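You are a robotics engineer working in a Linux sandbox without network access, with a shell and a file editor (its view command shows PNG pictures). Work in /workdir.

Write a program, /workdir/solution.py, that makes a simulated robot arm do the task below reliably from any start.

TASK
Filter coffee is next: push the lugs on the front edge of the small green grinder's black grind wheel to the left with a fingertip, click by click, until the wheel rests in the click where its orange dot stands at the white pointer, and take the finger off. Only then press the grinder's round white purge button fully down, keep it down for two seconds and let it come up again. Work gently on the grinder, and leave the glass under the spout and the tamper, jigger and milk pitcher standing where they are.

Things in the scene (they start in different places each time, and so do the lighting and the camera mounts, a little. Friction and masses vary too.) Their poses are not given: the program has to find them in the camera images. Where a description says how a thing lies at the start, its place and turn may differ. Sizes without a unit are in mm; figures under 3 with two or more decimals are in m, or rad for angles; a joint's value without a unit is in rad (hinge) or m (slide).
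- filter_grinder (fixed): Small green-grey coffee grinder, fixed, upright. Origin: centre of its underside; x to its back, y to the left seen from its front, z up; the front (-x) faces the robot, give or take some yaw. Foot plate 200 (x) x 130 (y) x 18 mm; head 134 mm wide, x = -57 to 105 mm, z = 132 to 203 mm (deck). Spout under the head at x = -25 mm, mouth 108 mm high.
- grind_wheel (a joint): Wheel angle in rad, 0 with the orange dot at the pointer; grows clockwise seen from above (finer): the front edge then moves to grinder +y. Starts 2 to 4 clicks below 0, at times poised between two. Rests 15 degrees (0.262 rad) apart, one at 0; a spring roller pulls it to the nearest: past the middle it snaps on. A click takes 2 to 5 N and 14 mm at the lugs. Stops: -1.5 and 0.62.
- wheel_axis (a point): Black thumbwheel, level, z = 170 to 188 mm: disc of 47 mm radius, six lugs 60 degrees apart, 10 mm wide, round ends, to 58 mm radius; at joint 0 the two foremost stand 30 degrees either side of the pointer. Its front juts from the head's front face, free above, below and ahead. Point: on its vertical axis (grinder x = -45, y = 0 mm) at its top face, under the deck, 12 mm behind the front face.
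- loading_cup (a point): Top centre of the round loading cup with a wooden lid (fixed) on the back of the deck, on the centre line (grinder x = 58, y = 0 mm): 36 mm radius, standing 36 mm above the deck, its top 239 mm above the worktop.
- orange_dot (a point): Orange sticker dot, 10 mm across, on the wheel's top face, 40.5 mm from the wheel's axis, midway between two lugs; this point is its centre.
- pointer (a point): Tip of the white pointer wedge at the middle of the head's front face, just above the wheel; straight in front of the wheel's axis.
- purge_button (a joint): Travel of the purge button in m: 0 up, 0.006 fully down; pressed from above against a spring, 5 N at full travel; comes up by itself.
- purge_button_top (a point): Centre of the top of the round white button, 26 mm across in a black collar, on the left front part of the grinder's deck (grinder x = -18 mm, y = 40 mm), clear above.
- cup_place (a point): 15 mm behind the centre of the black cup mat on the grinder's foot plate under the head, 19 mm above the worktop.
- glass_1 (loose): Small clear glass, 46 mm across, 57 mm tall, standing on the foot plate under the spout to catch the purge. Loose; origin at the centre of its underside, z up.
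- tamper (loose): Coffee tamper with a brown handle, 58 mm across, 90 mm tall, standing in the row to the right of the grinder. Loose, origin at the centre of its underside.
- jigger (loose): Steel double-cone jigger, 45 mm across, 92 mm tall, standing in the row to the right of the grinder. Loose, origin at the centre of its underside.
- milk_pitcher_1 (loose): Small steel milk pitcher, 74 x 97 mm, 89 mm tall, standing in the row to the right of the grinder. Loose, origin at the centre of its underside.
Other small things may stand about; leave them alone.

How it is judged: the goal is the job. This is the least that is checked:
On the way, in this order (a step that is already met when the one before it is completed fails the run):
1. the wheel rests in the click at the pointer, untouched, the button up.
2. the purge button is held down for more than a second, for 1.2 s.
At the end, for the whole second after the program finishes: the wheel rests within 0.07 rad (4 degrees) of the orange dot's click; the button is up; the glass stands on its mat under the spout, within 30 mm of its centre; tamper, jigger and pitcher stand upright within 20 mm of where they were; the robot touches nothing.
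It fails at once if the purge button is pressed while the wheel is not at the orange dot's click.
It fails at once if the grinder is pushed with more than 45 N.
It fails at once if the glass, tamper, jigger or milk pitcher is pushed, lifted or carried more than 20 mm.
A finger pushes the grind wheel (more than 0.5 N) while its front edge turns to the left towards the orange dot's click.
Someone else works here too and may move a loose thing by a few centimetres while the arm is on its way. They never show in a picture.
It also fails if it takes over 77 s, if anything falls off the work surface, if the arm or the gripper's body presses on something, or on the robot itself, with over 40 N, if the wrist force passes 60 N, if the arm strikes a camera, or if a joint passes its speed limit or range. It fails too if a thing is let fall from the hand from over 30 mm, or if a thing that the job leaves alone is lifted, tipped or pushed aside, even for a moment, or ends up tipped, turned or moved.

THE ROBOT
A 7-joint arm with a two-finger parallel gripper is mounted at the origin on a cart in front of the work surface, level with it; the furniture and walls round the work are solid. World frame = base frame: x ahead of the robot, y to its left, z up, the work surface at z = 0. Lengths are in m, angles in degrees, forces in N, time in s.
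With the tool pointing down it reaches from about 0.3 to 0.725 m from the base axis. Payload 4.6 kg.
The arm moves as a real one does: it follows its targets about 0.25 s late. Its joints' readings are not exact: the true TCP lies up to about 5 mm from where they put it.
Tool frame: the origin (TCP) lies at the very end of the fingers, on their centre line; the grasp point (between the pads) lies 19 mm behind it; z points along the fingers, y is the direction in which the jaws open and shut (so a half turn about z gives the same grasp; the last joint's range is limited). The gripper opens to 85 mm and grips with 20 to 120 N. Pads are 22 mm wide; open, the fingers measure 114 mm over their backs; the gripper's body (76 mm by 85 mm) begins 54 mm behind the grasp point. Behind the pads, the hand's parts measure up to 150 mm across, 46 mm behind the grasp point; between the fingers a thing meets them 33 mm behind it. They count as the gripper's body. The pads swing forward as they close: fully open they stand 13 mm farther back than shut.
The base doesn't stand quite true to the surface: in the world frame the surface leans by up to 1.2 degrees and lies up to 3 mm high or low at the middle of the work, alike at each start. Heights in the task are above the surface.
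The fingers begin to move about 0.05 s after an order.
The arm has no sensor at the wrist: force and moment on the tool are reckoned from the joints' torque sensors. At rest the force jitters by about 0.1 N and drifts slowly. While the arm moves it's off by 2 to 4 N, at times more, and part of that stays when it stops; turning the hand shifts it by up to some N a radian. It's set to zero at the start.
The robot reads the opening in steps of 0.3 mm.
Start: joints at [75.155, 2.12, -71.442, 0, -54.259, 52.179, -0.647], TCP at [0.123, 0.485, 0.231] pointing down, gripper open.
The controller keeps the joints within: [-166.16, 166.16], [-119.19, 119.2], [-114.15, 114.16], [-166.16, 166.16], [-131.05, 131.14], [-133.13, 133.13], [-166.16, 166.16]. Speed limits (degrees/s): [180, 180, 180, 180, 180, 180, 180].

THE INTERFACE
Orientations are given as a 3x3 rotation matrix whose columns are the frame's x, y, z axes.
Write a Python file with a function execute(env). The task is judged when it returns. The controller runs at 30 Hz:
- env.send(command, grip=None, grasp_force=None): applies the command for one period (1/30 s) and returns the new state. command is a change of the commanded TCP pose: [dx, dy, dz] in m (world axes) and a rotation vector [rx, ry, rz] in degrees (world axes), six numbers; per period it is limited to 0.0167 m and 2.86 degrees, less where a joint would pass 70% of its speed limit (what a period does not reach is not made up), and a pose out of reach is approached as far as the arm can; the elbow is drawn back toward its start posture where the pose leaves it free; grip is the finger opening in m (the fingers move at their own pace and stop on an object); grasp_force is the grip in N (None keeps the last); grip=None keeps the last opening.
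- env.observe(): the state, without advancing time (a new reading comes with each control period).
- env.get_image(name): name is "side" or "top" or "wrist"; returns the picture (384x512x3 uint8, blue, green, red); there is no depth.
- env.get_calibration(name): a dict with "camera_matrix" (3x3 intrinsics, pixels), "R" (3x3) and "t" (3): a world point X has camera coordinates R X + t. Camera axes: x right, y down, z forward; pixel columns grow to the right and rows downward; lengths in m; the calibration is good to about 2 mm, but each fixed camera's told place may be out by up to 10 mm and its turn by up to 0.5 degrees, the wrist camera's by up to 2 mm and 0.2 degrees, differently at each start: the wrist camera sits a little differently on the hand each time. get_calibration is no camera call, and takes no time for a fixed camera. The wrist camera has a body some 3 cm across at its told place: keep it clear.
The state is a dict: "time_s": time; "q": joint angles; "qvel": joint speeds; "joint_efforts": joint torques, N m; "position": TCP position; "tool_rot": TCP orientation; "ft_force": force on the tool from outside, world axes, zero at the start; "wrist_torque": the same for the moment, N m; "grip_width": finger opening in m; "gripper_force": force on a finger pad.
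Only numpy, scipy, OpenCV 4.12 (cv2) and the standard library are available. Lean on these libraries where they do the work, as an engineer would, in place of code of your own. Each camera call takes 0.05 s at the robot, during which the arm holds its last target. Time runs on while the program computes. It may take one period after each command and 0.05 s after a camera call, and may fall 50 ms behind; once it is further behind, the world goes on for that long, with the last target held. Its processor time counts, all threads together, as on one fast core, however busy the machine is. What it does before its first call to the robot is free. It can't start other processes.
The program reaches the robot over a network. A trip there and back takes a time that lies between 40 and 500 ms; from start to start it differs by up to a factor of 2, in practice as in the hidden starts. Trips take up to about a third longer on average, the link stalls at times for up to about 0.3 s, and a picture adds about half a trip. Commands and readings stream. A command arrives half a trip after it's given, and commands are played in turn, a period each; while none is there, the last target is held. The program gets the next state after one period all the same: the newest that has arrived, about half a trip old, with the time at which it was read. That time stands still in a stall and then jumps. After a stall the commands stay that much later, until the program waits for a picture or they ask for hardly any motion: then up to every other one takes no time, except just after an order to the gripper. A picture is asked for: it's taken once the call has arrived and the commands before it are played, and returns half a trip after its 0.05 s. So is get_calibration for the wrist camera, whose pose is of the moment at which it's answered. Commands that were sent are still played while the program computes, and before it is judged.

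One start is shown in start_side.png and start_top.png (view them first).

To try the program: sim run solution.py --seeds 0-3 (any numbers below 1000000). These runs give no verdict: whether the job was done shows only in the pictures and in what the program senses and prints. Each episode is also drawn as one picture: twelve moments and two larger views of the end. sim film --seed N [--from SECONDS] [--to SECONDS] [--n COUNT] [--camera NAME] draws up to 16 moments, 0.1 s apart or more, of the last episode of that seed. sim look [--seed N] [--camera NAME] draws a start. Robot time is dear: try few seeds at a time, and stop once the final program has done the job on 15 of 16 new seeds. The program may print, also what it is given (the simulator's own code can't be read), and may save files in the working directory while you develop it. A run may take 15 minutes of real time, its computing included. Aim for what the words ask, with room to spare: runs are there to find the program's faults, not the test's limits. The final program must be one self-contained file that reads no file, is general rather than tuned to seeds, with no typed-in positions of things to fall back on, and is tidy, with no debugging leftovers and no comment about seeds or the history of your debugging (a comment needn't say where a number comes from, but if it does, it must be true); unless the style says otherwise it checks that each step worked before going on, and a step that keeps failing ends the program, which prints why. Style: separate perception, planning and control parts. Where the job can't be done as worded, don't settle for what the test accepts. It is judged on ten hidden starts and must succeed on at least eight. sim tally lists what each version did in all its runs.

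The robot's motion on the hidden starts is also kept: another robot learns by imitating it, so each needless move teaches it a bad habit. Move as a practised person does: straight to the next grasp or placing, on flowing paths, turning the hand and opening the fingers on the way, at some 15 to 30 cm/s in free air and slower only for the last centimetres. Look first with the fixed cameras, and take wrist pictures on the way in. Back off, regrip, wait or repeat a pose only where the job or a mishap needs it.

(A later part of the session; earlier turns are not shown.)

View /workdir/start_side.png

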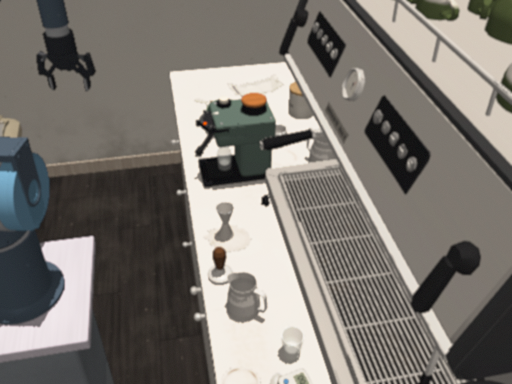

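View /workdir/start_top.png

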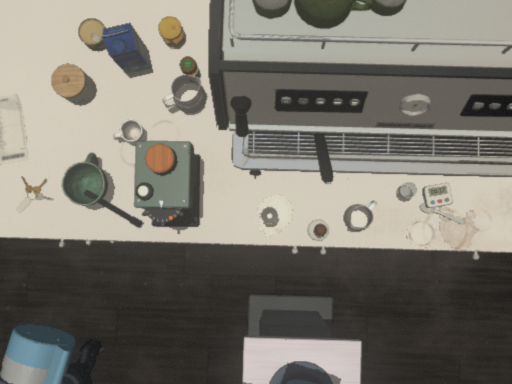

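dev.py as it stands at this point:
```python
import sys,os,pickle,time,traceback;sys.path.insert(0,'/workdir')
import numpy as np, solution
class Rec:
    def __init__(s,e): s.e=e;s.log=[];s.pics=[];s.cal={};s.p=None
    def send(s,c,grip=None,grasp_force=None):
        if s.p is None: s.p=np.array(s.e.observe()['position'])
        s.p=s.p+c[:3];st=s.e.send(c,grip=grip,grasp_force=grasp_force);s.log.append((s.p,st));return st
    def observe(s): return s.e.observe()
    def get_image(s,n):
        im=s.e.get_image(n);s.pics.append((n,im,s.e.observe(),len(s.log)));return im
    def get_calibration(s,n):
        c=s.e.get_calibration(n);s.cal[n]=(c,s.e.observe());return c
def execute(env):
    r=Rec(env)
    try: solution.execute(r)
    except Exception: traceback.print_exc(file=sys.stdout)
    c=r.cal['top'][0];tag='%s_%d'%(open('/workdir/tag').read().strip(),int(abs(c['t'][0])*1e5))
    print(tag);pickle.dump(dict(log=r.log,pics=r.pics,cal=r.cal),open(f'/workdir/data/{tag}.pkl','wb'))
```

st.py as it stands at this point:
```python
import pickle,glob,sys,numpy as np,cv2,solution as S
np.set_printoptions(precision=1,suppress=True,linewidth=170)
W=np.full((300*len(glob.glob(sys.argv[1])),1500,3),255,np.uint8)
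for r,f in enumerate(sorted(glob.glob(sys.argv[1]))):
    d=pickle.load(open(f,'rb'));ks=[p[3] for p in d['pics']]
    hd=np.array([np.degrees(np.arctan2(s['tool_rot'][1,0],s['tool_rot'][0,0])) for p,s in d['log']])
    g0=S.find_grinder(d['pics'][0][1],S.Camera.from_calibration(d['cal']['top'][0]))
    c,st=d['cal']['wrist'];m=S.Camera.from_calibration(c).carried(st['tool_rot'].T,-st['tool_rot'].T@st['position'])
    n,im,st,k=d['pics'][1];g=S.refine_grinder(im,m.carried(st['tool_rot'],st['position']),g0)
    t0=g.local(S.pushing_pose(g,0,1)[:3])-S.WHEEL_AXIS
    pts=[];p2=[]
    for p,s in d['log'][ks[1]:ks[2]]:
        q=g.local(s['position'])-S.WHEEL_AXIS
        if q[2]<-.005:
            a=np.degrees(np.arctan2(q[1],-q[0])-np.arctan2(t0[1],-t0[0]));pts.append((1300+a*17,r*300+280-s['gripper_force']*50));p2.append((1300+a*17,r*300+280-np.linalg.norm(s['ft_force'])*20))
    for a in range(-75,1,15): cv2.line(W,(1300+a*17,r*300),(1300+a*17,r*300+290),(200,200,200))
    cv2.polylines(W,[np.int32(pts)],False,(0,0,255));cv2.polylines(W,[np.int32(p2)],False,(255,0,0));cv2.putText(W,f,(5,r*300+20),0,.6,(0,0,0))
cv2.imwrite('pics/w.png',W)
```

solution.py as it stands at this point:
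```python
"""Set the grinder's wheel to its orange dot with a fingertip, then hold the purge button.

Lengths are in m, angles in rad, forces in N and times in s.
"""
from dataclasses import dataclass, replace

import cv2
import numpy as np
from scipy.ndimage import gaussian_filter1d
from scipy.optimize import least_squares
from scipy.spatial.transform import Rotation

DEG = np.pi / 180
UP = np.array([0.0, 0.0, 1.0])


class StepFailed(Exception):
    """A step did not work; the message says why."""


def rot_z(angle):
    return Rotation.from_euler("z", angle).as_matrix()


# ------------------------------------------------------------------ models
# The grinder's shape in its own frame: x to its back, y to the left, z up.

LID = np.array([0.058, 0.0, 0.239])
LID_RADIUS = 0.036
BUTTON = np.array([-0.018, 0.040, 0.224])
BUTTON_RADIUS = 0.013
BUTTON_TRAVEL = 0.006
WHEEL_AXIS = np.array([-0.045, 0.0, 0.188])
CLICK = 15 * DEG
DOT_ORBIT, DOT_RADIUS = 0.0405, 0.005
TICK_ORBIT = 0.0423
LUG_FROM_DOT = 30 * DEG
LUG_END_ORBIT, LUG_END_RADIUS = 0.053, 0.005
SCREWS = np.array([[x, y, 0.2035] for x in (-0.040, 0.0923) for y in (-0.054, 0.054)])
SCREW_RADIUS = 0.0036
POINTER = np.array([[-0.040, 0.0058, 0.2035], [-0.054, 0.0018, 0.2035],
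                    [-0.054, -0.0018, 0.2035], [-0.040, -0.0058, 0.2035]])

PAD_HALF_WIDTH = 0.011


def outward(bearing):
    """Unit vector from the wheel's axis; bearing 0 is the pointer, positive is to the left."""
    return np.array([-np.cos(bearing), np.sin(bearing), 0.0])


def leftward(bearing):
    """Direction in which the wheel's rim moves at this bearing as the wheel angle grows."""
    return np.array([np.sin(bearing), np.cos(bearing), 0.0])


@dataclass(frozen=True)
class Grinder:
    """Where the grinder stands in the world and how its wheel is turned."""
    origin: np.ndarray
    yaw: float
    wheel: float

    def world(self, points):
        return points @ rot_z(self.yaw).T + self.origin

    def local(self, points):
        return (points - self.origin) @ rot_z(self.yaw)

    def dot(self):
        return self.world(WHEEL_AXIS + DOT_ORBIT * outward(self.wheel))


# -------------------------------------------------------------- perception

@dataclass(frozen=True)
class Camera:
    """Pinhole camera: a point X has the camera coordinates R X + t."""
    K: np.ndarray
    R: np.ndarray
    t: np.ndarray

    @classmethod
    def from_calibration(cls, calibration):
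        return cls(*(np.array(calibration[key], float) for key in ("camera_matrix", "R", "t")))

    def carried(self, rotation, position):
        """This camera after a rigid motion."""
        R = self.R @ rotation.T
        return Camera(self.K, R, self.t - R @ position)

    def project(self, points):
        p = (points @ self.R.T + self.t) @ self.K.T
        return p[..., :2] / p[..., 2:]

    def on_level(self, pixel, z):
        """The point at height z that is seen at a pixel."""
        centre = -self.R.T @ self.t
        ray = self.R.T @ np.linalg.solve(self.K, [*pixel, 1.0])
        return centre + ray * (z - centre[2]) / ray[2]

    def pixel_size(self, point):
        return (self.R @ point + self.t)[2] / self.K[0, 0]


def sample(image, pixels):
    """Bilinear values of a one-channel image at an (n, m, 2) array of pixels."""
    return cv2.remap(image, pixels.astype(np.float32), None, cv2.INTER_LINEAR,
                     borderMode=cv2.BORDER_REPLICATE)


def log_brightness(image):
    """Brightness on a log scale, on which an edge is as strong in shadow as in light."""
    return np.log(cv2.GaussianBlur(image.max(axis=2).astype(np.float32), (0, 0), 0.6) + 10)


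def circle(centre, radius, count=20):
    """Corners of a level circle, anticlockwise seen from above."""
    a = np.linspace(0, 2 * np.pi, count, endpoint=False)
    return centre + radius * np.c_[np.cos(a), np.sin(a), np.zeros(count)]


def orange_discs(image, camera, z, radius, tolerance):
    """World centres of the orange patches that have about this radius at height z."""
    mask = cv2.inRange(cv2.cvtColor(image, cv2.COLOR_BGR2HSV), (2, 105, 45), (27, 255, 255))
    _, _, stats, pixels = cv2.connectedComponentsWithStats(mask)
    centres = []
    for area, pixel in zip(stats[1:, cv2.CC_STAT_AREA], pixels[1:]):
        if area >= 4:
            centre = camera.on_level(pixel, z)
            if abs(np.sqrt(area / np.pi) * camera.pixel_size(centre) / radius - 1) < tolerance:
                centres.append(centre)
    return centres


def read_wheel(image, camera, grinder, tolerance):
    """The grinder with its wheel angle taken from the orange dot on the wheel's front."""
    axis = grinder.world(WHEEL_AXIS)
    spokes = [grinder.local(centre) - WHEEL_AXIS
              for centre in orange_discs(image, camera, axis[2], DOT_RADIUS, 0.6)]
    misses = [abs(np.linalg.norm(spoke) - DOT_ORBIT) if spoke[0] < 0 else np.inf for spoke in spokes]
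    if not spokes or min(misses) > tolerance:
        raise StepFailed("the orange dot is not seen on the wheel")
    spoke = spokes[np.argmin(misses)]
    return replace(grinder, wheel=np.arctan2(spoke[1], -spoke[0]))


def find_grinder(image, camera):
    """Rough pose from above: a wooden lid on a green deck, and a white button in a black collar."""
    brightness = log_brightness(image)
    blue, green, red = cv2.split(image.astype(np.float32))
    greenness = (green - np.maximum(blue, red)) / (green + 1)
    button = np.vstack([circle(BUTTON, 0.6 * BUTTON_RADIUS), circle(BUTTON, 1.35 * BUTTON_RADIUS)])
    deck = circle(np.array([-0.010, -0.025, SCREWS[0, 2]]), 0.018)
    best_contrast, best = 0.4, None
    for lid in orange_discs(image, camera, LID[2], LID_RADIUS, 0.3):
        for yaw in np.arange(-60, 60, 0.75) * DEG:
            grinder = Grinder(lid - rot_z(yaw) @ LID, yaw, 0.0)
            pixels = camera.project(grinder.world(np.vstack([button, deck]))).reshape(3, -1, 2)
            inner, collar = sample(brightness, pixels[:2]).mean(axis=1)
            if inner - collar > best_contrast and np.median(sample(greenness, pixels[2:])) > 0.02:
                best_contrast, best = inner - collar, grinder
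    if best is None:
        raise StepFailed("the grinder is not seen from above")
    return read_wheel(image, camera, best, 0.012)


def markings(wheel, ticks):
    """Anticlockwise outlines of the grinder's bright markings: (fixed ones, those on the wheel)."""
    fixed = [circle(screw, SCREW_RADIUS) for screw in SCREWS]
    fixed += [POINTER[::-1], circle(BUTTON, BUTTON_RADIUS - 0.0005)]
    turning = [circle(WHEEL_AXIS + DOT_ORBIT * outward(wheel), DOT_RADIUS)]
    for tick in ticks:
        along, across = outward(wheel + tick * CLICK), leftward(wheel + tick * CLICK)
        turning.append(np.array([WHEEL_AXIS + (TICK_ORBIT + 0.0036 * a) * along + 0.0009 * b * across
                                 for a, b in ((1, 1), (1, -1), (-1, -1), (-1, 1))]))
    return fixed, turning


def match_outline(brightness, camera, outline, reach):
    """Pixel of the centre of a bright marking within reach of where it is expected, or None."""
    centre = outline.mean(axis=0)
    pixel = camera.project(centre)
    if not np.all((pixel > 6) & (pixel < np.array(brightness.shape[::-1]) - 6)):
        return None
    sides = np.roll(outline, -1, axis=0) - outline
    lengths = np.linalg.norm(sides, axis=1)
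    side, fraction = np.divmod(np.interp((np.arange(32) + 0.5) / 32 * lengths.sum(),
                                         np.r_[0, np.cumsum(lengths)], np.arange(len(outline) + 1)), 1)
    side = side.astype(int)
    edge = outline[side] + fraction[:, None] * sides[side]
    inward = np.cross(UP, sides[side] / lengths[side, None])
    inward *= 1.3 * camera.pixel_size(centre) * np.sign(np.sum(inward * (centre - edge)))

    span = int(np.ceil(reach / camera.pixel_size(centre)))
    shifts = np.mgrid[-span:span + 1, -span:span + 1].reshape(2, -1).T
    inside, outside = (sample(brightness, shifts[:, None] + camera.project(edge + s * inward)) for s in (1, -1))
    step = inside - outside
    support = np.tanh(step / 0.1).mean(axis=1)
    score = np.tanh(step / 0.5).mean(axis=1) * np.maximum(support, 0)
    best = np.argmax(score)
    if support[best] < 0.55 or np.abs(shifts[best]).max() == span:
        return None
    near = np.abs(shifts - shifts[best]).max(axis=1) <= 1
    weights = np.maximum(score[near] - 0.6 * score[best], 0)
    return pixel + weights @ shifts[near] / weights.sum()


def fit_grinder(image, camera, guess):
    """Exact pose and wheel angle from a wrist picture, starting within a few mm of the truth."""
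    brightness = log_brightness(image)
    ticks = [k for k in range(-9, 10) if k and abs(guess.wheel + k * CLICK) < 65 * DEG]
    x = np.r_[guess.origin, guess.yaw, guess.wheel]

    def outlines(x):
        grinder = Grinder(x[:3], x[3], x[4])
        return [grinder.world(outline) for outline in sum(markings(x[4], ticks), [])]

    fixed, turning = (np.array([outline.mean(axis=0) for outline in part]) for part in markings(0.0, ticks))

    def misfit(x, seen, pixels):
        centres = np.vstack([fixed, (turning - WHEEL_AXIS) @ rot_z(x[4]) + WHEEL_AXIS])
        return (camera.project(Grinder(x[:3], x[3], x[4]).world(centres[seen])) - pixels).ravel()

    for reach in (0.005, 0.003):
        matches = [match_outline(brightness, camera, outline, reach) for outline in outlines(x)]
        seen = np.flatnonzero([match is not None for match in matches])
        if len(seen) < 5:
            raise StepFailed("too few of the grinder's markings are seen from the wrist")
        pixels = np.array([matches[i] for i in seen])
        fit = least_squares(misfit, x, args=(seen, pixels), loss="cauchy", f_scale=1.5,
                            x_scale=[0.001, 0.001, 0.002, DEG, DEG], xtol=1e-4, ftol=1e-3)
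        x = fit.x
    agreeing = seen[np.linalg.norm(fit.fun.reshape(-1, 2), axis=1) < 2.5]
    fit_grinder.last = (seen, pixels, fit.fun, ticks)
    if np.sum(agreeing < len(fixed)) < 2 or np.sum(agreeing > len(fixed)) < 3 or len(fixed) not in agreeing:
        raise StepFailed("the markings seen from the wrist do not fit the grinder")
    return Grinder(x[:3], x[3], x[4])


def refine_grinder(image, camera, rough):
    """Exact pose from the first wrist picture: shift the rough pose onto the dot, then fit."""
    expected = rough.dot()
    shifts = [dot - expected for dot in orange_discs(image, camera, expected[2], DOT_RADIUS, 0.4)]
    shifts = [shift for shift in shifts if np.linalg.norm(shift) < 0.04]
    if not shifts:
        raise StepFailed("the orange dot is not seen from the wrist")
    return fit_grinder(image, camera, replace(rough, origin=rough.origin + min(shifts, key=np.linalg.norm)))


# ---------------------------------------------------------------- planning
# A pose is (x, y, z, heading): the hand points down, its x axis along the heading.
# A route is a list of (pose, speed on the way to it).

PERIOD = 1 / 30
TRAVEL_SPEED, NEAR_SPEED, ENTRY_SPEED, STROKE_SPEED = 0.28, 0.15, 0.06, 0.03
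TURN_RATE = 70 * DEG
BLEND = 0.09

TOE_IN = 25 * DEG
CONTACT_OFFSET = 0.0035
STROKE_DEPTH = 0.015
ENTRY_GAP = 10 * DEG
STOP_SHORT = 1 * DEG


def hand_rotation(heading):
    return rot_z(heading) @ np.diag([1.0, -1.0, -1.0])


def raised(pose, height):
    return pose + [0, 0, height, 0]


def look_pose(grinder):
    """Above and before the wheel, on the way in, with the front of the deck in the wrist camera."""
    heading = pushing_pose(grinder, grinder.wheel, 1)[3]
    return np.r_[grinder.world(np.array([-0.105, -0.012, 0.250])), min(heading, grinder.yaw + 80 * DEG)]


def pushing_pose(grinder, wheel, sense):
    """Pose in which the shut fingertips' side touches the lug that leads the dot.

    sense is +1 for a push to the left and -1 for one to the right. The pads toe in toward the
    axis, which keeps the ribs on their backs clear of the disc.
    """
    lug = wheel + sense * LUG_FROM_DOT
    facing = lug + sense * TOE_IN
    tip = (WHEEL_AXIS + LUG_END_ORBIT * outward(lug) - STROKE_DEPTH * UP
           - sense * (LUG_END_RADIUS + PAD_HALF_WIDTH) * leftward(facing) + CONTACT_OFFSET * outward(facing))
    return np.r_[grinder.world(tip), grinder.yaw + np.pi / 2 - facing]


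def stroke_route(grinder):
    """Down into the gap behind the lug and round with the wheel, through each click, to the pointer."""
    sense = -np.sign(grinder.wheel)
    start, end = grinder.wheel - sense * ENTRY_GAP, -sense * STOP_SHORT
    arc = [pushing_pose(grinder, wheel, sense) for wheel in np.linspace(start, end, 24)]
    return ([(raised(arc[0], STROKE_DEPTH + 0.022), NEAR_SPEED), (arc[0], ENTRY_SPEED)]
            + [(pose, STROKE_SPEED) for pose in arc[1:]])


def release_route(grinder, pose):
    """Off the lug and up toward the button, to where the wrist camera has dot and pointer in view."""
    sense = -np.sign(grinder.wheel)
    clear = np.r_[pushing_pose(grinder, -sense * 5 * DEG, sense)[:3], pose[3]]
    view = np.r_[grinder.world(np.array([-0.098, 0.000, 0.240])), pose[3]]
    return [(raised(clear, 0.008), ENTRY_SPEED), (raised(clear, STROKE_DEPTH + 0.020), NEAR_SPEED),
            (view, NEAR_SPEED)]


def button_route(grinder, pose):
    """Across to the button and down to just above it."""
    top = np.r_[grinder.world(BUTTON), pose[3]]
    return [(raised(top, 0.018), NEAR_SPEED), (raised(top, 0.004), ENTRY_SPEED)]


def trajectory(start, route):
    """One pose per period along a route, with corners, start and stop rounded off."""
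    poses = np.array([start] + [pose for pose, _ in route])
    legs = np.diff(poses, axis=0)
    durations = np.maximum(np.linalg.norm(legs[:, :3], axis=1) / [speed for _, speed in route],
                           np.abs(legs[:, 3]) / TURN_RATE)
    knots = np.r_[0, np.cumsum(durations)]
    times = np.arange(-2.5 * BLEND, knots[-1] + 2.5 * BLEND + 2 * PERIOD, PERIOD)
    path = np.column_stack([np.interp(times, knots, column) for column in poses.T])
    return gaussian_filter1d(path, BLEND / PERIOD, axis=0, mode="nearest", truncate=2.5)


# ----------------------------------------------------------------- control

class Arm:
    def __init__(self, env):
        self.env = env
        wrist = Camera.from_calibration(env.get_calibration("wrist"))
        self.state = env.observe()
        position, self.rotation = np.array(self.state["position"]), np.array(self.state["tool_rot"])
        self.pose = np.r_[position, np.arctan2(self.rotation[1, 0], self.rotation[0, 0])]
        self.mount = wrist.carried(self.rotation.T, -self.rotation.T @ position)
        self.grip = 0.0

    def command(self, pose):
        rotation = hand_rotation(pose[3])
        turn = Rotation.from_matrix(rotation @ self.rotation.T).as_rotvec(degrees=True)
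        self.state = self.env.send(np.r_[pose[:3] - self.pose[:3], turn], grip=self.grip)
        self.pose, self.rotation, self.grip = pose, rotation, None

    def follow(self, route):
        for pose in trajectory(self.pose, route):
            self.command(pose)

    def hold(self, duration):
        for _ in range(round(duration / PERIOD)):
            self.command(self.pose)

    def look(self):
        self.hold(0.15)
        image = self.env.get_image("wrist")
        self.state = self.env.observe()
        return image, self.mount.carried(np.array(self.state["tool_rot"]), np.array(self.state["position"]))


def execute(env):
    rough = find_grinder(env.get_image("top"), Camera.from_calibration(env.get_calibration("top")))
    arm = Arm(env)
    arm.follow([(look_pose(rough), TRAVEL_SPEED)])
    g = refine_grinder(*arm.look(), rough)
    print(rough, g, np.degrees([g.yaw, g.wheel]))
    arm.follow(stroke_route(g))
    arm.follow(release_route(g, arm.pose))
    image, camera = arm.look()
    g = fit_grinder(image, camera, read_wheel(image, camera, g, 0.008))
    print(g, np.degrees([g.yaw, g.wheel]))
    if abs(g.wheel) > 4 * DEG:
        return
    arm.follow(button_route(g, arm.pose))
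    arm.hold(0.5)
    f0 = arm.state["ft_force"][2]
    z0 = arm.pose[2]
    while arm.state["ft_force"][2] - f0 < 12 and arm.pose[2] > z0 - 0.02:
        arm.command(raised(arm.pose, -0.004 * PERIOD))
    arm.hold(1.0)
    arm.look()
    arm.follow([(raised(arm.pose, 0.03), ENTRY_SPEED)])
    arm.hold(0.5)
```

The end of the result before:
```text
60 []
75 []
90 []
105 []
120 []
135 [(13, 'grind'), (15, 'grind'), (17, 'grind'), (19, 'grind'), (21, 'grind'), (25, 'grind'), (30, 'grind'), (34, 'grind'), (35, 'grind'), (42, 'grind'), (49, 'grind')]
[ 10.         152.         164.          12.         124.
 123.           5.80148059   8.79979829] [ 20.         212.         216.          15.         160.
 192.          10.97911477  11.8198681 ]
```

```bash
cd /workdir; python3 - <<'E'
import pickle,glob,numpy as np
S=[l[-1] for f in glob.glob('data/e1_*')+glob.glob('data/a_*') for l in pickle.load(open(f,'rb'))['log']]
q=np.radians([s['q'] for s in S]);p=np.array([s['position'] for s in S])
a=np.cumsum(np.c_[q[:,1],-q[:,2],-q[:,4]],1)
r=p[:,0]*np.cos(q[:,0])+p[:,1]*np.sin(q[:,0]);lat=-p[:,0]*np.sin(q[:,0])+p[:,1]*np.cos(q[:,0])
n=len(r);A=np.vstack([np.c_[np.sin(a),np.ones(n),np.zeros(n)],np.c_[np.cos(a),np.zeros(n),np.ones(n)]])
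x,*_=np.linalg.lstsq(A,np.r_[r,p[:,2]],rcond=None);print(x,np.std(A@x-np.r_[r,p[:,2]]),lat.mean(),lat.std())
for z in(.17,.22,.25):print(z,x[3]+np.sqrt(x[:3].sum()**2-(z-x[4])**2))
E
```

```text
[ 2.77323056e-01  3.96015401e-01  1.39237835e-01  6.26588476e-05
 -7.25288762e-02] 0.00017295047330273886 0.005602212478652268 0.00010640903751123569
0.17 0.7756011645120133
0.22 0.758157036977442
0.25 0.7458879423975745
```

```bash
cd /workdir; python3 - <<'E'
s=open('solution.py').read()
def rep(a,b):
    global s
    assert s.count(a)==1,a
    s=s.replace(a,b)
rep("(2, 105, 45)","(2, 88, 45)")
rep("BUTTON_TRAVEL = 0.006\n","BUTTON_TRAVEL = 0.006\nBUTTON_FULL_FORCE = 5.0\nBUTTON_SPRING_RATE = 600.0\n")
rep("[-0.040, 0.0058, 0.2035], [-0.054, 0.0018, 0.2035],\n                    [-0.054, -0.0018, 0.2035], [-0.040, -0.0058, 0.2035]","[-0.040, 0.0058, 0.2035], [-0.0538, 0.0018, 0.2035],\n                    [-0.0538, -0.0018, 0.2035], [-0.040, -0.0058, 0.2035]")
rep("(-0.040, 0.0923)","(-0.040, 0.092)")
rep("\nPAD_HALF_WIDTH = 0.011\n","")
rep("""class StepFailed(Exception):
    \"\"\"A step did not work; the message says why.\"\"\"
""","""class StepFailed(Exception):
    \"\"\"A step did not work; the message says why.\"\"\"


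class Blocked(StepFailed):
    \"\"\"The fingertips met more resistance than the job calls for.\"\"\"
""")
rep("greenness = (green - np.maximum(blue, red)) / (green + 1)","greenness = (green - (blue + red) / 2) / (green + 1)")
rep("pixels[2:])) > 0.02","pixels[2:])) > 0.045")
rep('"""Corners of a level circle, anticlockwise seen from above."""','"""Points round a level circle."""')
rep('"""Anticlockwise outlines of the grinder\'s bright markings: (fixed ones, those on the wheel)."""','"""Outlines of the grinder\'s bright markings: (the fixed ones, the wheel\'s dot and ticks)."""')
rep("POINTER[::-1]","POINTER")
s=s[:s.index("def fit_grinder")]+'''def fit_grinder(image, camera, guess):
    """Exact pose and wheel angle from a wrist picture, starting within a few mm of the truth."""
    brightness = log_brightness(image)
    ticks = [k for k in range(-9, 10) if k and abs(guess.wheel + k * CLICK) < 65 * DEG]
    fixed, turning = (np.array([outline.mean(axis=0) for outline in part]) for part in markings(0.0, ticks))

    def unpack(x):
        return Grinder(x[:3], x[3], x[4])

    def misfit(x, seen, pixels):
        """Pixel errors, and a weak pull toward the guessed height and yaw."""
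        centres = np.vstack([fixed, (turning - WHEEL_AXIS) @ rot_z(x[4]) + WHEEL_AXIS])
        errors = camera.project(unpack(x).world(centres[seen])) - pixels
        return np.r_[errors.ravel(), (x[2] - guess.origin[2]) / 0.02, (x[3] - guess.yaw) / (10 * DEG)]

    x = np.r_[guess.origin, guess.yaw, guess.wheel]
    for reach in (0.005, 0.003):
        matches = [match_outline(brightness, camera, unpack(x).world(outline), reach)
                   for part in markings(x[4], ticks) for outline in part]
        seen = np.flatnonzero([match is not None for match in matches])
        if len(seen) < 5:
            raise StepFailed("too few of the grinder's markings are seen from the wrist")
        fit = least_squares(misfit, x, args=(seen, np.array([matches[i] for i in seen])), loss="cauchy",
                            f_scale=1.5, x_scale=[0.001, 0.001, 0.002, DEG, DEG], xtol=1e-4, ftol=1e-3)
        x = fit.x

    agreeing = seen[np.linalg.norm(fit.fun[:-2].reshape(-1, 2), axis=1) < 2.0]
    dot = len(fixed)
    if (dot not in agreeing or np.sum(agreeing < dot) < 2 or np.sum(agreeing > dot) < 3
            or len(agreeing) < 0.7 * len(seen) or abs(x[2]) > 0.02):
        raise StepFailed("the markings seen from the wrist do not fit the grinder")
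    return unpack(x)


def refine_grinder(image, camera, rough):
    """Exact pose from a rough one: shift it onto the dot that the wrist camera sees, then fit.

    A wheel that was poised between two clicks may have dropped into either of them since.
    """
    dots = orange_discs(image, camera, rough.dot()[2], DOT_RADIUS, 0.4)
    for dot in sorted(dots, key=lambda dot: np.linalg.norm(dot - rough.dot()))[:2]:
        for drop in (0.0, -CLICK / 2, CLICK / 2):
            guess = replace(rough, wheel=rough.wheel + drop)
            shift = dot - guess.dot()
            if np.linalg.norm(shift) < 0.045:
                with suppress(StepFailed):
                    return fit_grinder(image, camera, replace(guess, origin=guess.origin + shift))
    raise StepFailed("the wrist camera does not show the wheel where it was seen from above")


def reread_grinder(image, camera, grinder):
    """Exact pose and wheel angle when the pose is known and the wheel has been turned."""
    return fit_grinder(image, camera, read_wheel(image, camera, grinder, 0.008))


# ---------------------------------------------------------------- planning
# A pose is (x, y, z, heading): the hand points down with its x axis along the heading.
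# A route is a list of (pose, speed on the way to it).

PERIOD = 1 / 30
TRAVEL_SPEED, NEAR_SPEED, ENTRY_SPEED, STROKE_SPEED = 0.28, 0.16, 0.07, 0.027
TURN_RATE = 70 * DEG
BLEND_TIME = 0.09

PAD_HALF_WIDTH = 0.011
TOE_IN = 30 * DEG           # keeps the ribs on the backs of the fingers clear of the disc
CONTACT_OFFSET = 0.0035     # the lug meets the middle of the inner pad's side
STROKE_DEPTH = 0.015        # of the fingertips below the wheel's top face
ENTRY_GAP = 9 * DEG         # behind the lug, where the fingertips go down
STOP_SHORT = 1.5 * DEG      # the roller pulls the wheel the rest of the way


def hand_rotation(heading):
    return rot_z(heading) @ np.diag([1.0, -1.0, -1.0])


def raised(pose, height):
    return pose + [0, 0, height, 0]


def push_sense(grinder):
    """+1 if the wheel's front has to go to the left, -1 if to the right."""
    return 1 if grinder.wheel < 0 else -1


def entry_angle(grinder):
    """Wheel angle at which the stroke starts: clear of any click that a poised wheel may drop into."""
    clicks = np.ceil(abs(grinder.wheel) / CLICK - 0.25)
    return -push_sense(grinder) * (max(clicks * CLICK, abs(grinder.wheel)) + ENTRY_GAP)


def pushing_pose(grinder, wheel):
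    """Pose in which the side of the shut fingertips touches the lug ahead of the dot at this wheel angle."""
    sense = push_sense(grinder)
    lug = wheel + sense * LUG_FROM_DOT
    facing = lug + sense * TOE_IN
    tip = (WHEEL_AXIS + LUG_END_ORBIT * outward(lug) - STROKE_DEPTH * UP
           - sense * (LUG_END_RADIUS + PAD_HALF_WIDTH) * leftward(facing) + CONTACT_OFFSET * outward(facing))
    return np.r_[grinder.world(tip), grinder.yaw + sense * np.pi / 2 - facing]


def approach_route(grinder, start):
    """To above the wheel's front, where the wrist camera has the wheel and the deck's front in view."""
    heading = min(pushing_pose(grinder, entry_angle(grinder))[3], grinder.yaw + 80 * DEG)
    view = np.r_[grinder.world(np.array([-0.105, -0.012, 0.250])), heading]
    near = view + (start - view) * min(1.0, 0.02 / np.linalg.norm((start - view)[:3]))
    return [(near, TRAVEL_SPEED), (view, NEAR_SPEED)]


def stroke_route(grinder):
    """Down into the gap behind the lug and round with the wheel, through each click, to the pointer."""
    angles = np.linspace(entry_angle(grinder), -push_sense(grinder) * STOP_SHORT, 24)
    arc = [pushing_pose(grinder, wheel) for wheel in angles]
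    return ([(raised(arc[0], STROKE_DEPTH + 0.028), NEAR_SPEED), (arc[0], ENTRY_SPEED)]
            + [(pose, STROKE_SPEED) for pose in arc[1:]])


def wheel_view(grinder, heading):
    """Above the end of the stroke, where the wrist camera has dot and pointer in view."""
    return np.r_[grinder.world(np.array([-0.097, push_sense(grinder) * 0.018, 0.243])), heading]


def release_route(grinder, heading):
    """Off the lug and up."""
    clear = np.r_[pushing_pose(grinder, -push_sense(grinder) * 4 * DEG)[:3], heading]
    return [(raised(clear, 0.008), ENTRY_SPEED), (raised(clear, STROKE_DEPTH + 0.020), NEAR_SPEED),
            (wheel_view(grinder, heading), NEAR_SPEED)]


def escape_route(grinder, pose):
    """Straight up from wherever the fingertips were stopped, then to the view of the wheel."""
    view = wheel_view(grinder, pushing_pose(grinder, 0.0)[3])
    return [(raised(pose, view[2] - pose[2]), NEAR_SPEED), (view, NEAR_SPEED)]


def button_route(grinder, heading):
    """Across to the button and down to just above it."""
    top = np.r_[grinder.world(BUTTON), heading]
    return [(raised(top, 0.019), NEAR_SPEED), (raised(top, 0.005), ENTRY_SPEED)]


def trajectory(start, route):
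    """One pose per period along a route, with its start, corners and stop rounded off."""
    poses = np.array([start] + [pose for pose, _ in route])
    legs = np.diff(poses, axis=0)
    durations = np.maximum(np.linalg.norm(legs[:, :3], axis=1) / [speed for _, speed in route],
                           np.abs(legs[:, 3]) / TURN_RATE)
    knots = np.r_[0, np.cumsum(durations)]
    times = np.arange(-2 * BLEND_TIME, knots[-1] + 2.5 * BLEND_TIME + 2 * PERIOD, PERIOD)
    path = np.column_stack([np.interp(times, knots, column) for column in poses.T])
    return gaussian_filter1d(path, BLEND_TIME / PERIOD, axis=0, mode="nearest", truncate=2.5)


# ----------------------------------------------------------------- control

SETTLE_TIME = 0.2
PICTURE_LAG_FACTOR = 2.3    # a picture is older than its state, so the arm was this much farther from rest
BLOCKED_FORCE = 22.0
TOUCH_FORCE = 0.6
BOTTOMED_FORCE = 6.0        # more than the spring gives: the button is on its stop
PRESS_SPEED = 0.014
PRESS_LEAD = 0.0007         # of the target below the button's stop
HOLD_TIME = 2.0


class Arm:
    """The arm with its fingers shut, commanded in poses."""

    def __init__(self, env):
        self.env = env
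        wrist = Camera.from_calibration(env.get_calibration("wrist"))
        self.state = env.observe()
        self.rotation = np.array(self.state["tool_rot"])
        self.pose = np.r_[self.position, np.arctan2(self.rotation[1, 0], self.rotation[0, 0])]
        self.camera_on_hand = wrist.carried(self.rotation.T, -self.rotation.T @ self.position)
        self.grip_order = 0.0

    @property
    def time(self):
        return self.state["time_s"]

    @property
    def position(self):
        return np.array(self.state["position"])

    @property
    def tip_force(self):
        """Force on both pads together."""
        return 2 * self.state["gripper_force"]

    def command(self, pose):
        rotation = hand_rotation(pose[3])
        turn = Rotation.from_matrix(rotation @ self.rotation.T).as_rotvec(degrees=True)
        self.state = self.env.send(np.r_[pose[:3] - self.pose[:3], turn], grip=self.grip_order)
        self.pose, self.rotation, self.grip_order = pose, rotation, None

    def follow(self, route, guarded=True):
        for pose in trajectory(self.pose, route):
            self.command(pose)
            if guarded and max(self.tip_force, np.linalg.norm(self.state["ft_force"])) > BLOCKED_FORCE:
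                raise Blocked("the hand ran into something")

    def look(self):
        """A wrist picture as the arm comes to rest, and the camera as it stood for it."""
        for _ in range(round(SETTLE_TIME / PERIOD)):
            self.command(self.pose)
        image = self.env.get_image("wrist")
        self.state = self.env.observe()
        turn = Rotation.from_matrix(np.array(self.state["tool_rot"]) @ self.rotation.T).as_rotvec()
        rotation = Rotation.from_rotvec(PICTURE_LAG_FACTOR * turn).as_matrix() @ self.rotation
        position = self.pose[:3] + PICTURE_LAG_FACTOR * (self.position - self.pose[:3])
        return image, self.camera_on_hand.carried(rotation, position)


def hold_button_down(arm, top):
    """Press until the button is on its stop and keep it there; top is its expected height.

    The readings come late, so the target is never sent past where the stop can be: part of the
    travel until the button is felt, and then as far as the spring's force says is left.
    """
    blind_floor, lead = top - 0.6 * BUTTON_TRAVEL, PRESS_LEAD
    deadline, down_since = arm.time + HOLD_TIME + 8.0, None
    while down_since is None or arm.time - down_since < HOLD_TIME:
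        force, height = arm.tip_force, arm.position[2]
        if force < BUTTON_FULL_FORCE:
            down_since = None
        elif down_since is None and force > BOTTOMED_FORCE:
            down_since = arm.time

        if force < TOUCH_FORCE:
            floor = min(blind_floor, height - 0.002)
        else:
            floor = height - max(BUTTON_FULL_FORCE - force, 0) / BUTTON_SPRING_RATE - lead
            if down_since is None and force > 0.9 * BUTTON_FULL_FORCE:
                lead += 0.0002 * PERIOD
        step = np.clip(floor - arm.pose[2], -PRESS_SPEED * PERIOD, PRESS_SPEED * PERIOD)
        resting = down_since is not None and force < 2.5 * BUTTON_FULL_FORCE
        arm.command(raised(arm.pose, 0.0 if resting else step))

        if height < top - 2.3 * BUTTON_TRAVEL or arm.time > deadline:
            raise StepFailed("the button's stop was not felt")
        if np.linalg.norm(arm.state["ft_force"]) > 1.5 * BLOCKED_FORCE:
            raise Blocked("the hand ran into something at the button")


def let_button_up(arm):
    """Lift off, and check that the button followed the fingertips and that they are free."""
    bottom = arm.position[2]
    route = [(raised(arm.pose, BUTTON_TRAVEL), STROKE_SPEED), (raised(arm.pose, 0.030), NEAR_SPEED)]
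    path = list(trajectory(arm.pose, route))
    forces_on_the_way = []
    for pose in path + [path[-1]] * 45:
        arm.command(pose)
        rise = arm.position[2] - bottom
        if 0.3 * BUTTON_TRAVEL < rise < 0.8 * BUTTON_TRAVEL:
            forces_on_the_way.append(arm.tip_force)
        if pose is path[-1] and rise > 2 * BUTTON_TRAVEL and arm.tip_force < TOUCH_FORCE:
            break
    else:
        raise StepFailed("the fingertips did not come free of the button")
    if forces_on_the_way and max(forces_on_the_way) < TOUCH_FORCE:
        raise StepFailed("the button did not come up again")


# ----------------------------------------------------------------- the job

ATTEMPTS = 3
WHEEL_TOLERANCE = 2.5 * DEG


def survey(env):
    """The grinder's rough pose from the top camera."""
    camera = Camera.from_calibration(env.get_calibration("top"))
    for _ in range(ATTEMPTS - 1):
        with suppress(StepFailed):
            return find_grinder(env.get_image("top"), camera)
    return find_grinder(env.get_image("top"), camera)


def measure(arm, estimate, grinder):
    """The grinder's exact pose from the wrist camera; after a poor picture, from a little higher."""
    for _ in range(ATTEMPTS - 1):
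        with suppress(StepFailed):
            return estimate(*arm.look(), grinder)
        arm.follow([(raised(arm.pose, 0.025), NEAR_SPEED)])
    return estimate(*arm.look(), grinder)


def set_wheel(arm, grinder):
    """Push the wheel round until it is seen to rest, untouched, with its dot at the pointer."""
    for _ in range(ATTEMPTS):
        try:
            arm.follow(stroke_route(grinder))
            arm.follow(release_route(grinder, arm.pose[3]))
        except Blocked as reason:
            print(f"Lifting off the wheel: {reason}.")
            arm.follow(escape_route(grinder, np.r_[arm.position, arm.pose[3]]), guarded=False)
        grinder = measure(arm, reread_grinder, grinder)
        print(f"The wheel rests {grinder.wheel / DEG:+.1f} degrees from the pointer.")
        if abs(grinder.wheel) < WHEEL_TOLERANCE:
            return grinder
    raise StepFailed("the wheel does not come to rest with its dot at the pointer")


def purge(arm, grinder):
    """Hold the purge button fully down, then let it come up."""
    try:
        arm.follow(button_route(grinder, arm.pose[3]))
        hold_button_down(arm, grinder.world(BUTTON)[2])
    except StepFailed:
        arm.follow([(raised(arm.pose, 0.04), NEAR_SPEED)], guarded=False)
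        raise
    force = arm.tip_force
    let_button_up(arm)
    print(f"The button was held on its stop for {HOLD_TIME:.0f} s with {force:.1f} N and is up again.")


def execute(env):
    try:
        rough = survey(env)
        arm = Arm(env)
        arm.follow(approach_route(rough, arm.pose))
        grinder = measure(arm, refine_grinder, rough)
        print(f"The wheel starts {grinder.wheel / DEG:+.1f} degrees from the pointer.")
        purge(arm, set_wheel(arm, grinder))
    except StepFailed as reason:
        print(f"Stopped: {reason}.")
'''
rep("from dataclasses import","from contextlib import suppress\nfrom dataclasses import")
open('solution.py','w').write(s)
E
sed -i 's/S.pushing_pose(g,0,1)/S.pushing_pose(g,0)/' st.py
cat > rep.py <<'E'
import pickle,glob,sys,numpy as np,solution as S
np.set_printoptions(precision=1,suppress=True,linewidth=170)
for f in sorted(glob.glob(sys.argv[1])):
    d=pickle.load(open(f,'rb'));ks=[p[3] for p in d['pics']];L=d['log']
    g0=S.find_grinder(d['pics'][0][1],S.Camera.from_calibration(d['cal']['top'][0]))
    c,st=d['cal']['wrist'];m=S.Camera.from_calibration(c).carried(st['tool_rot'].T,-st['tool_rot'].T@st['position'])
    G=[];R=[]
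    for (n,im,st,k),fn in zip(d['pics'][1:3],(S.refine_grinder,S.reread_grinder)):
        p=L[k-1][0];R.append(np.linalg.norm(st['position']-p)*1e3);G.append(fn(im,m.carried(st['tool_rot'],p+2.3*(st['position']-p)),G[0] if G else g0))
    t=np.array([s['time_s'] for p,s in L]);F=np.array([2*s['gripper_force'] for p,s in L]);P=np.array([s['position'] for p,s in L])
    i=ks[-1]+np.flatnonzero(F[ks[-1]:]>.6);j=ks[-1]+np.flatnonzero(F[ks[-1]:]>5)
    print(f[5:],'rtt %.2f'%(d['pics'][1][2]['time_s']-t[ks[1]-1]-.05),'resid',np.array(R),'top err',(g0.world(S.WHEEL_AXIS)-G[0].world(S.WHEEL_AXIS))*1e3,'d12',(G[1].origin-G[0].origin)*1e3,'btn z err %.1f travel %.1f'%((G[1].world(S.BUTTON)[2]-P[i[0],2])*1e3,(P[i[0],2]-P[j,2].min())*1e3),'xy',(P[j[0]]-G[1].world(S.BUTTON))[:2]*1e3,'Fwheel %.1f Fbtn %.1f press %.2f hold %.2f T %.1f'%(F[:ks[-1]].max(),F[j].max(),t[j[0]]-t[i[0]],t[j[-1]]-t[j[0]],t[-1]))
E
echo b > tag; sim run dev.py --seeds 2,19,22,28 2>&1 || true; python3 rep.py 'data/b_*'; python3 st.py 'data/b_*'
```

```text
seed 2: ran (15.14 s)
  peaks (forces smoothed over 0.04 s; joint_speed as a share of its limit): {'wrist_N': 15.22, 'joint_speed': 0.28}
  printed:
    The wheel starts -60.3 degrees from the pointer.
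    The wheel rests -0.2 degrees from the pointer.
    The button was held on its stop for 2 s with 12.7 N and is up again.
    b_12990
seed 19: ran (15.19 s)
  peaks (forces smoothed over 0.04 s; joint_speed as a share of its limit): {'wrist_N': 14.17, 'joint_speed': 0.25}
  printed:
    The wheel starts -53.0 degrees from the pointer.
    The wheel rests -0.3 degrees from the pointer.
    The button was held on its stop for 2 s with 11.2 N and is up again.
    b_12542
seed 22: ran (15.03 s)
  peaks (forces smoothed over 0.04 s; joint_speed as a share of its limit): {'wrist_N': 13.65, 'joint_speed': 0.29}
  printed:
    The wheel starts -60.4 degrees from the pointer.
    The wheel rests -0.2 degrees from the pointer.
    The button was held on its stop for 2 s with 12.8 N and is up again.
    b_10572
seed 28: ran (14.11 s)
  peaks (forces smoothed over 0.04 s; joint_speed as a share of its limit): {'wrist_N': 15.23, 'joint_speed': 0.18}
  printed:
    The wheel starts -45.6 degrees from the pointer.
    The wheel rests -0.5 degrees from the pointer.
    The button was held on its stop for 2 s with 11.7 N and is up again.
    b_10945
seed 2 drawn, picture: /workdir/pics/film_15_2.png
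seed 19 drawn, picture: /workdir/pics/film_15_19.png
seed 22 drawn, picture: /workdir/pics/film_15_22.png
seed 28 drawn, picture: /workdir/pics/film_15_28.png
4 run
b_10572.pkl rtt 0.19 resid [0.9 1.9] top err [-4.2 -4.3  3. ] d12 [-1.2  0.1 -0.4] btn z err -1.4 travel 6.1 xy [0.1 0.1] Fwheel 8.3 Fbtn 13.1 press 0.50 hold 2.50 T 13.6
b_10945.pkl rtt 0.13 resid [1.2 0.9] top err [-5.3  8.7  3. ] d12 [ 1.1  0.1 -1.1] btn z err -1.7 travel 6.0 xy [0.  0.2] Fwheel 7.9 Fbtn 13.0 press 0.53 hold 2.46 T 12.7
b_12542.pkl rtt 0.26 resid [0.6 0.8] top err [3.4 8.3 2. ] d12 [-0.7  1.4 -0.3] btn z err -0.5 travel 6.3 xy [0.1 0.2] Fwheel 6.6 Fbtn 12.8 press 0.57 hold 2.50 T 13.8
b_12990.pkl rtt 0.19 resid [1.  0.7] top err [6.6 3.3 2.5] d12 [-1.5  0.9 -0.7] btn z err -0.6 travel 5.9 xy [-0.   0.1] Fwheel 6.4 Fbtn 12.9 press 0.53 hold 2.50 T 13.7
```

View /workdir/pics/w.png

View /workdir/pics/film_15_28.png

```bash
cd /workdir; python3 - <<'E'
import pickle,numpy as np
np.set_printoptions(precision=1,suppress=True,linewidth=170)
d=pickle.load(open('data/b_10945.pkl','rb'));k=d['pics'][2][3]
for p,s in d['log'][k+30::3]: print('%.2f %.2f %.2f %.1f'%(s['time_s'],p[2]*1e3,s['position'][2]*1e3,2*s['gripper_force']),s['ft_force'])
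E
```

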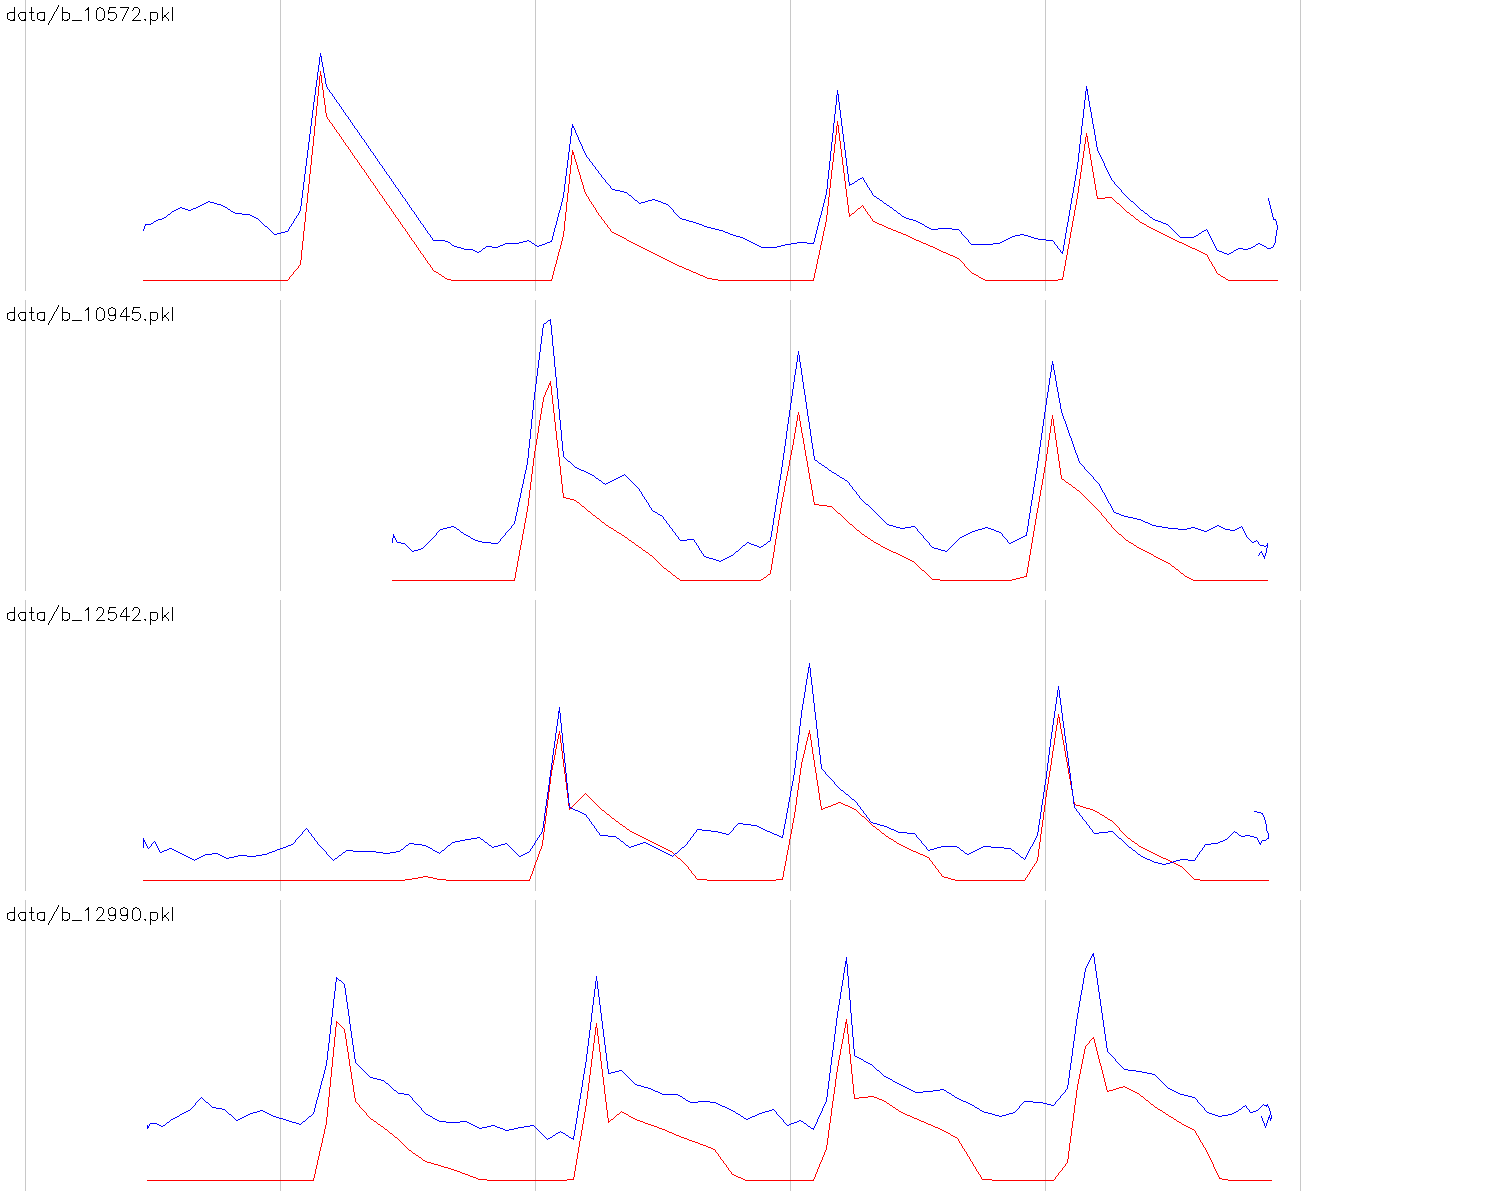

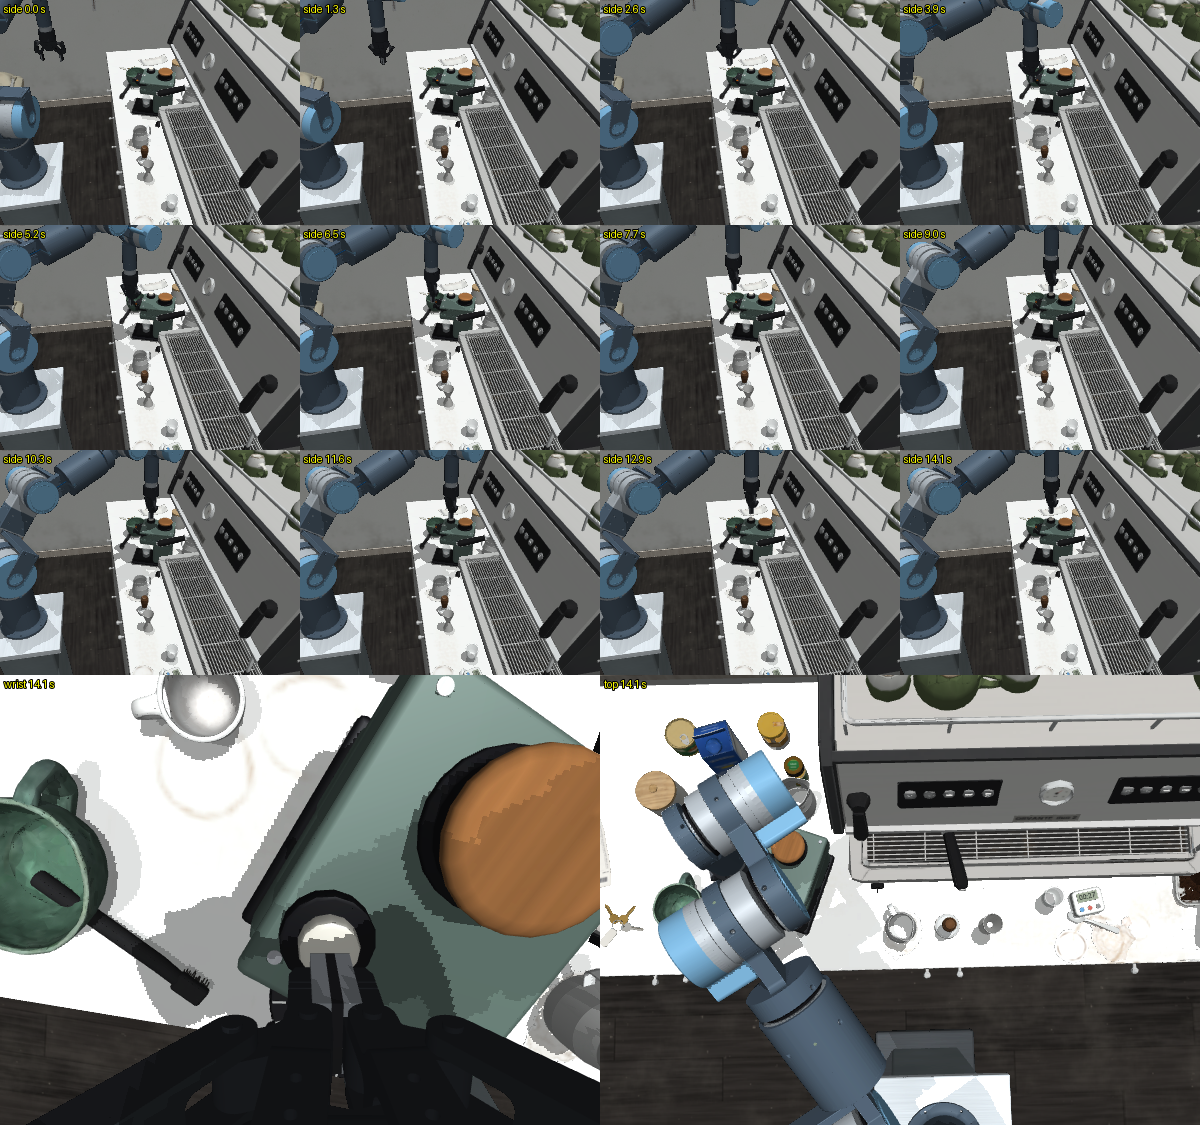

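```text
8.59 225.24 235.53 0.0 [-1.   0.2  0.5]
8.69 224.89 231.74 0.0 [-1.3 -0.2  1.2]
8.78 224.41 228.85 0.0 [-1.6 -0.   1.1]
8.88 223.01 227.45 0.0 [-1.9 -0.2  1.6]
8.99 221.61 226.55 0.0 [-1.9 -0.2  1.8]
9.09 220.21 224.75 0.0 [-1.7 -0.1  1.9]
9.18 218.81 222.97 0.0 [-1.5 -0.3  1.8]
9.29 217.41 221.61 1.5 [-2.7 -0.6  3.1]
9.39 216.01 220.49 2.1 [-3.5 -0.7  3.8]
9.49 214.90 219.20 2.8 [-4.2 -1.1  4.8]
9.59 214.85 217.87 3.6 [-3.8 -1.2  5.3]
9.69 214.80 216.62 4.3 [-5.3 -0.8  5.7]
9.79 214.76 215.80 4.8 [-6.  -0.9  6.1]
9.89 214.70 215.70 8.6 [-6.4 -1.3 10. ]
9.99 214.70 215.66 10.3 [-6.2 -1.1 11.7]
10.09 214.70 215.63 11.0 [-5.8 -0.9 12.4]
10.19 214.70 215.63 11.5 [-6.5 -1.2 13.1]
10.29 214.70 215.61 11.9 [-7.1 -1.6 13.5]
10.39 214.70 215.62 12.3 [-7.7 -1.9 13.7]
10.49 214.70 215.61 12.6 [-8.4 -2.3 14. ]
10.59 214.89 215.60 12.9 [-9.  -2.5 14.4]
10.69 214.89 215.60 12.8 [-9.4 -2.8 14.2]
10.79 214.89 215.63 11.6 [-9.2 -2.7 13. ]
10.89 214.89 215.63 11.7 [-9.1 -2.7 13.1]
10.98 214.89 215.63 11.9 [-9.  -2.7 13.3]
11.09 214.89 215.61 11.7 [-9.  -2.7 13.1]
11.18 214.89 215.63 11.7 [-9.  -2.7 13.1]
11.29 214.89 215.62 11.7 [-9.  -2.8 13. ]
11.38 214.89 215.62 11.7 [-9.  -2.6 13. ]
11.49 214.89 215.62 11.7 [-9.  -2.7 13.1]
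11.59 214.89 215.62 11.7 [-9.  -2.7 13.1]
11.69 214.89 215.61 11.7 [-9.  -2.7 13. ]
11.79 214.89 215.64 11.6 [-8.9 -2.6 13. ]
11.88 214.90 215.62 11.6 [-9.  -2.6 13.1]
11.98 215.13 215.61 11.6 [-9.  -2.7 13.1]
12.09 216.16 215.62 11.5 [-9.  -2.6 12.9]
12.19 218.91 215.65 10.6 [-8.4 -2.4 11.9]
12.28 225.13 215.72 7.5 [-6.3 -1.1  8.6]
12.38 234.85 216.67 4.2 [-4.6 -1.   4.9]
12.49 242.26 220.09 2.2 [-3.8 -0.7  1.6]
12.59 244.63 226.06 0.0 [-2.2 -0.6 -1.1]
12.69 244.89 233.45 0.0 [-1.8 -1.  -0.5]
```

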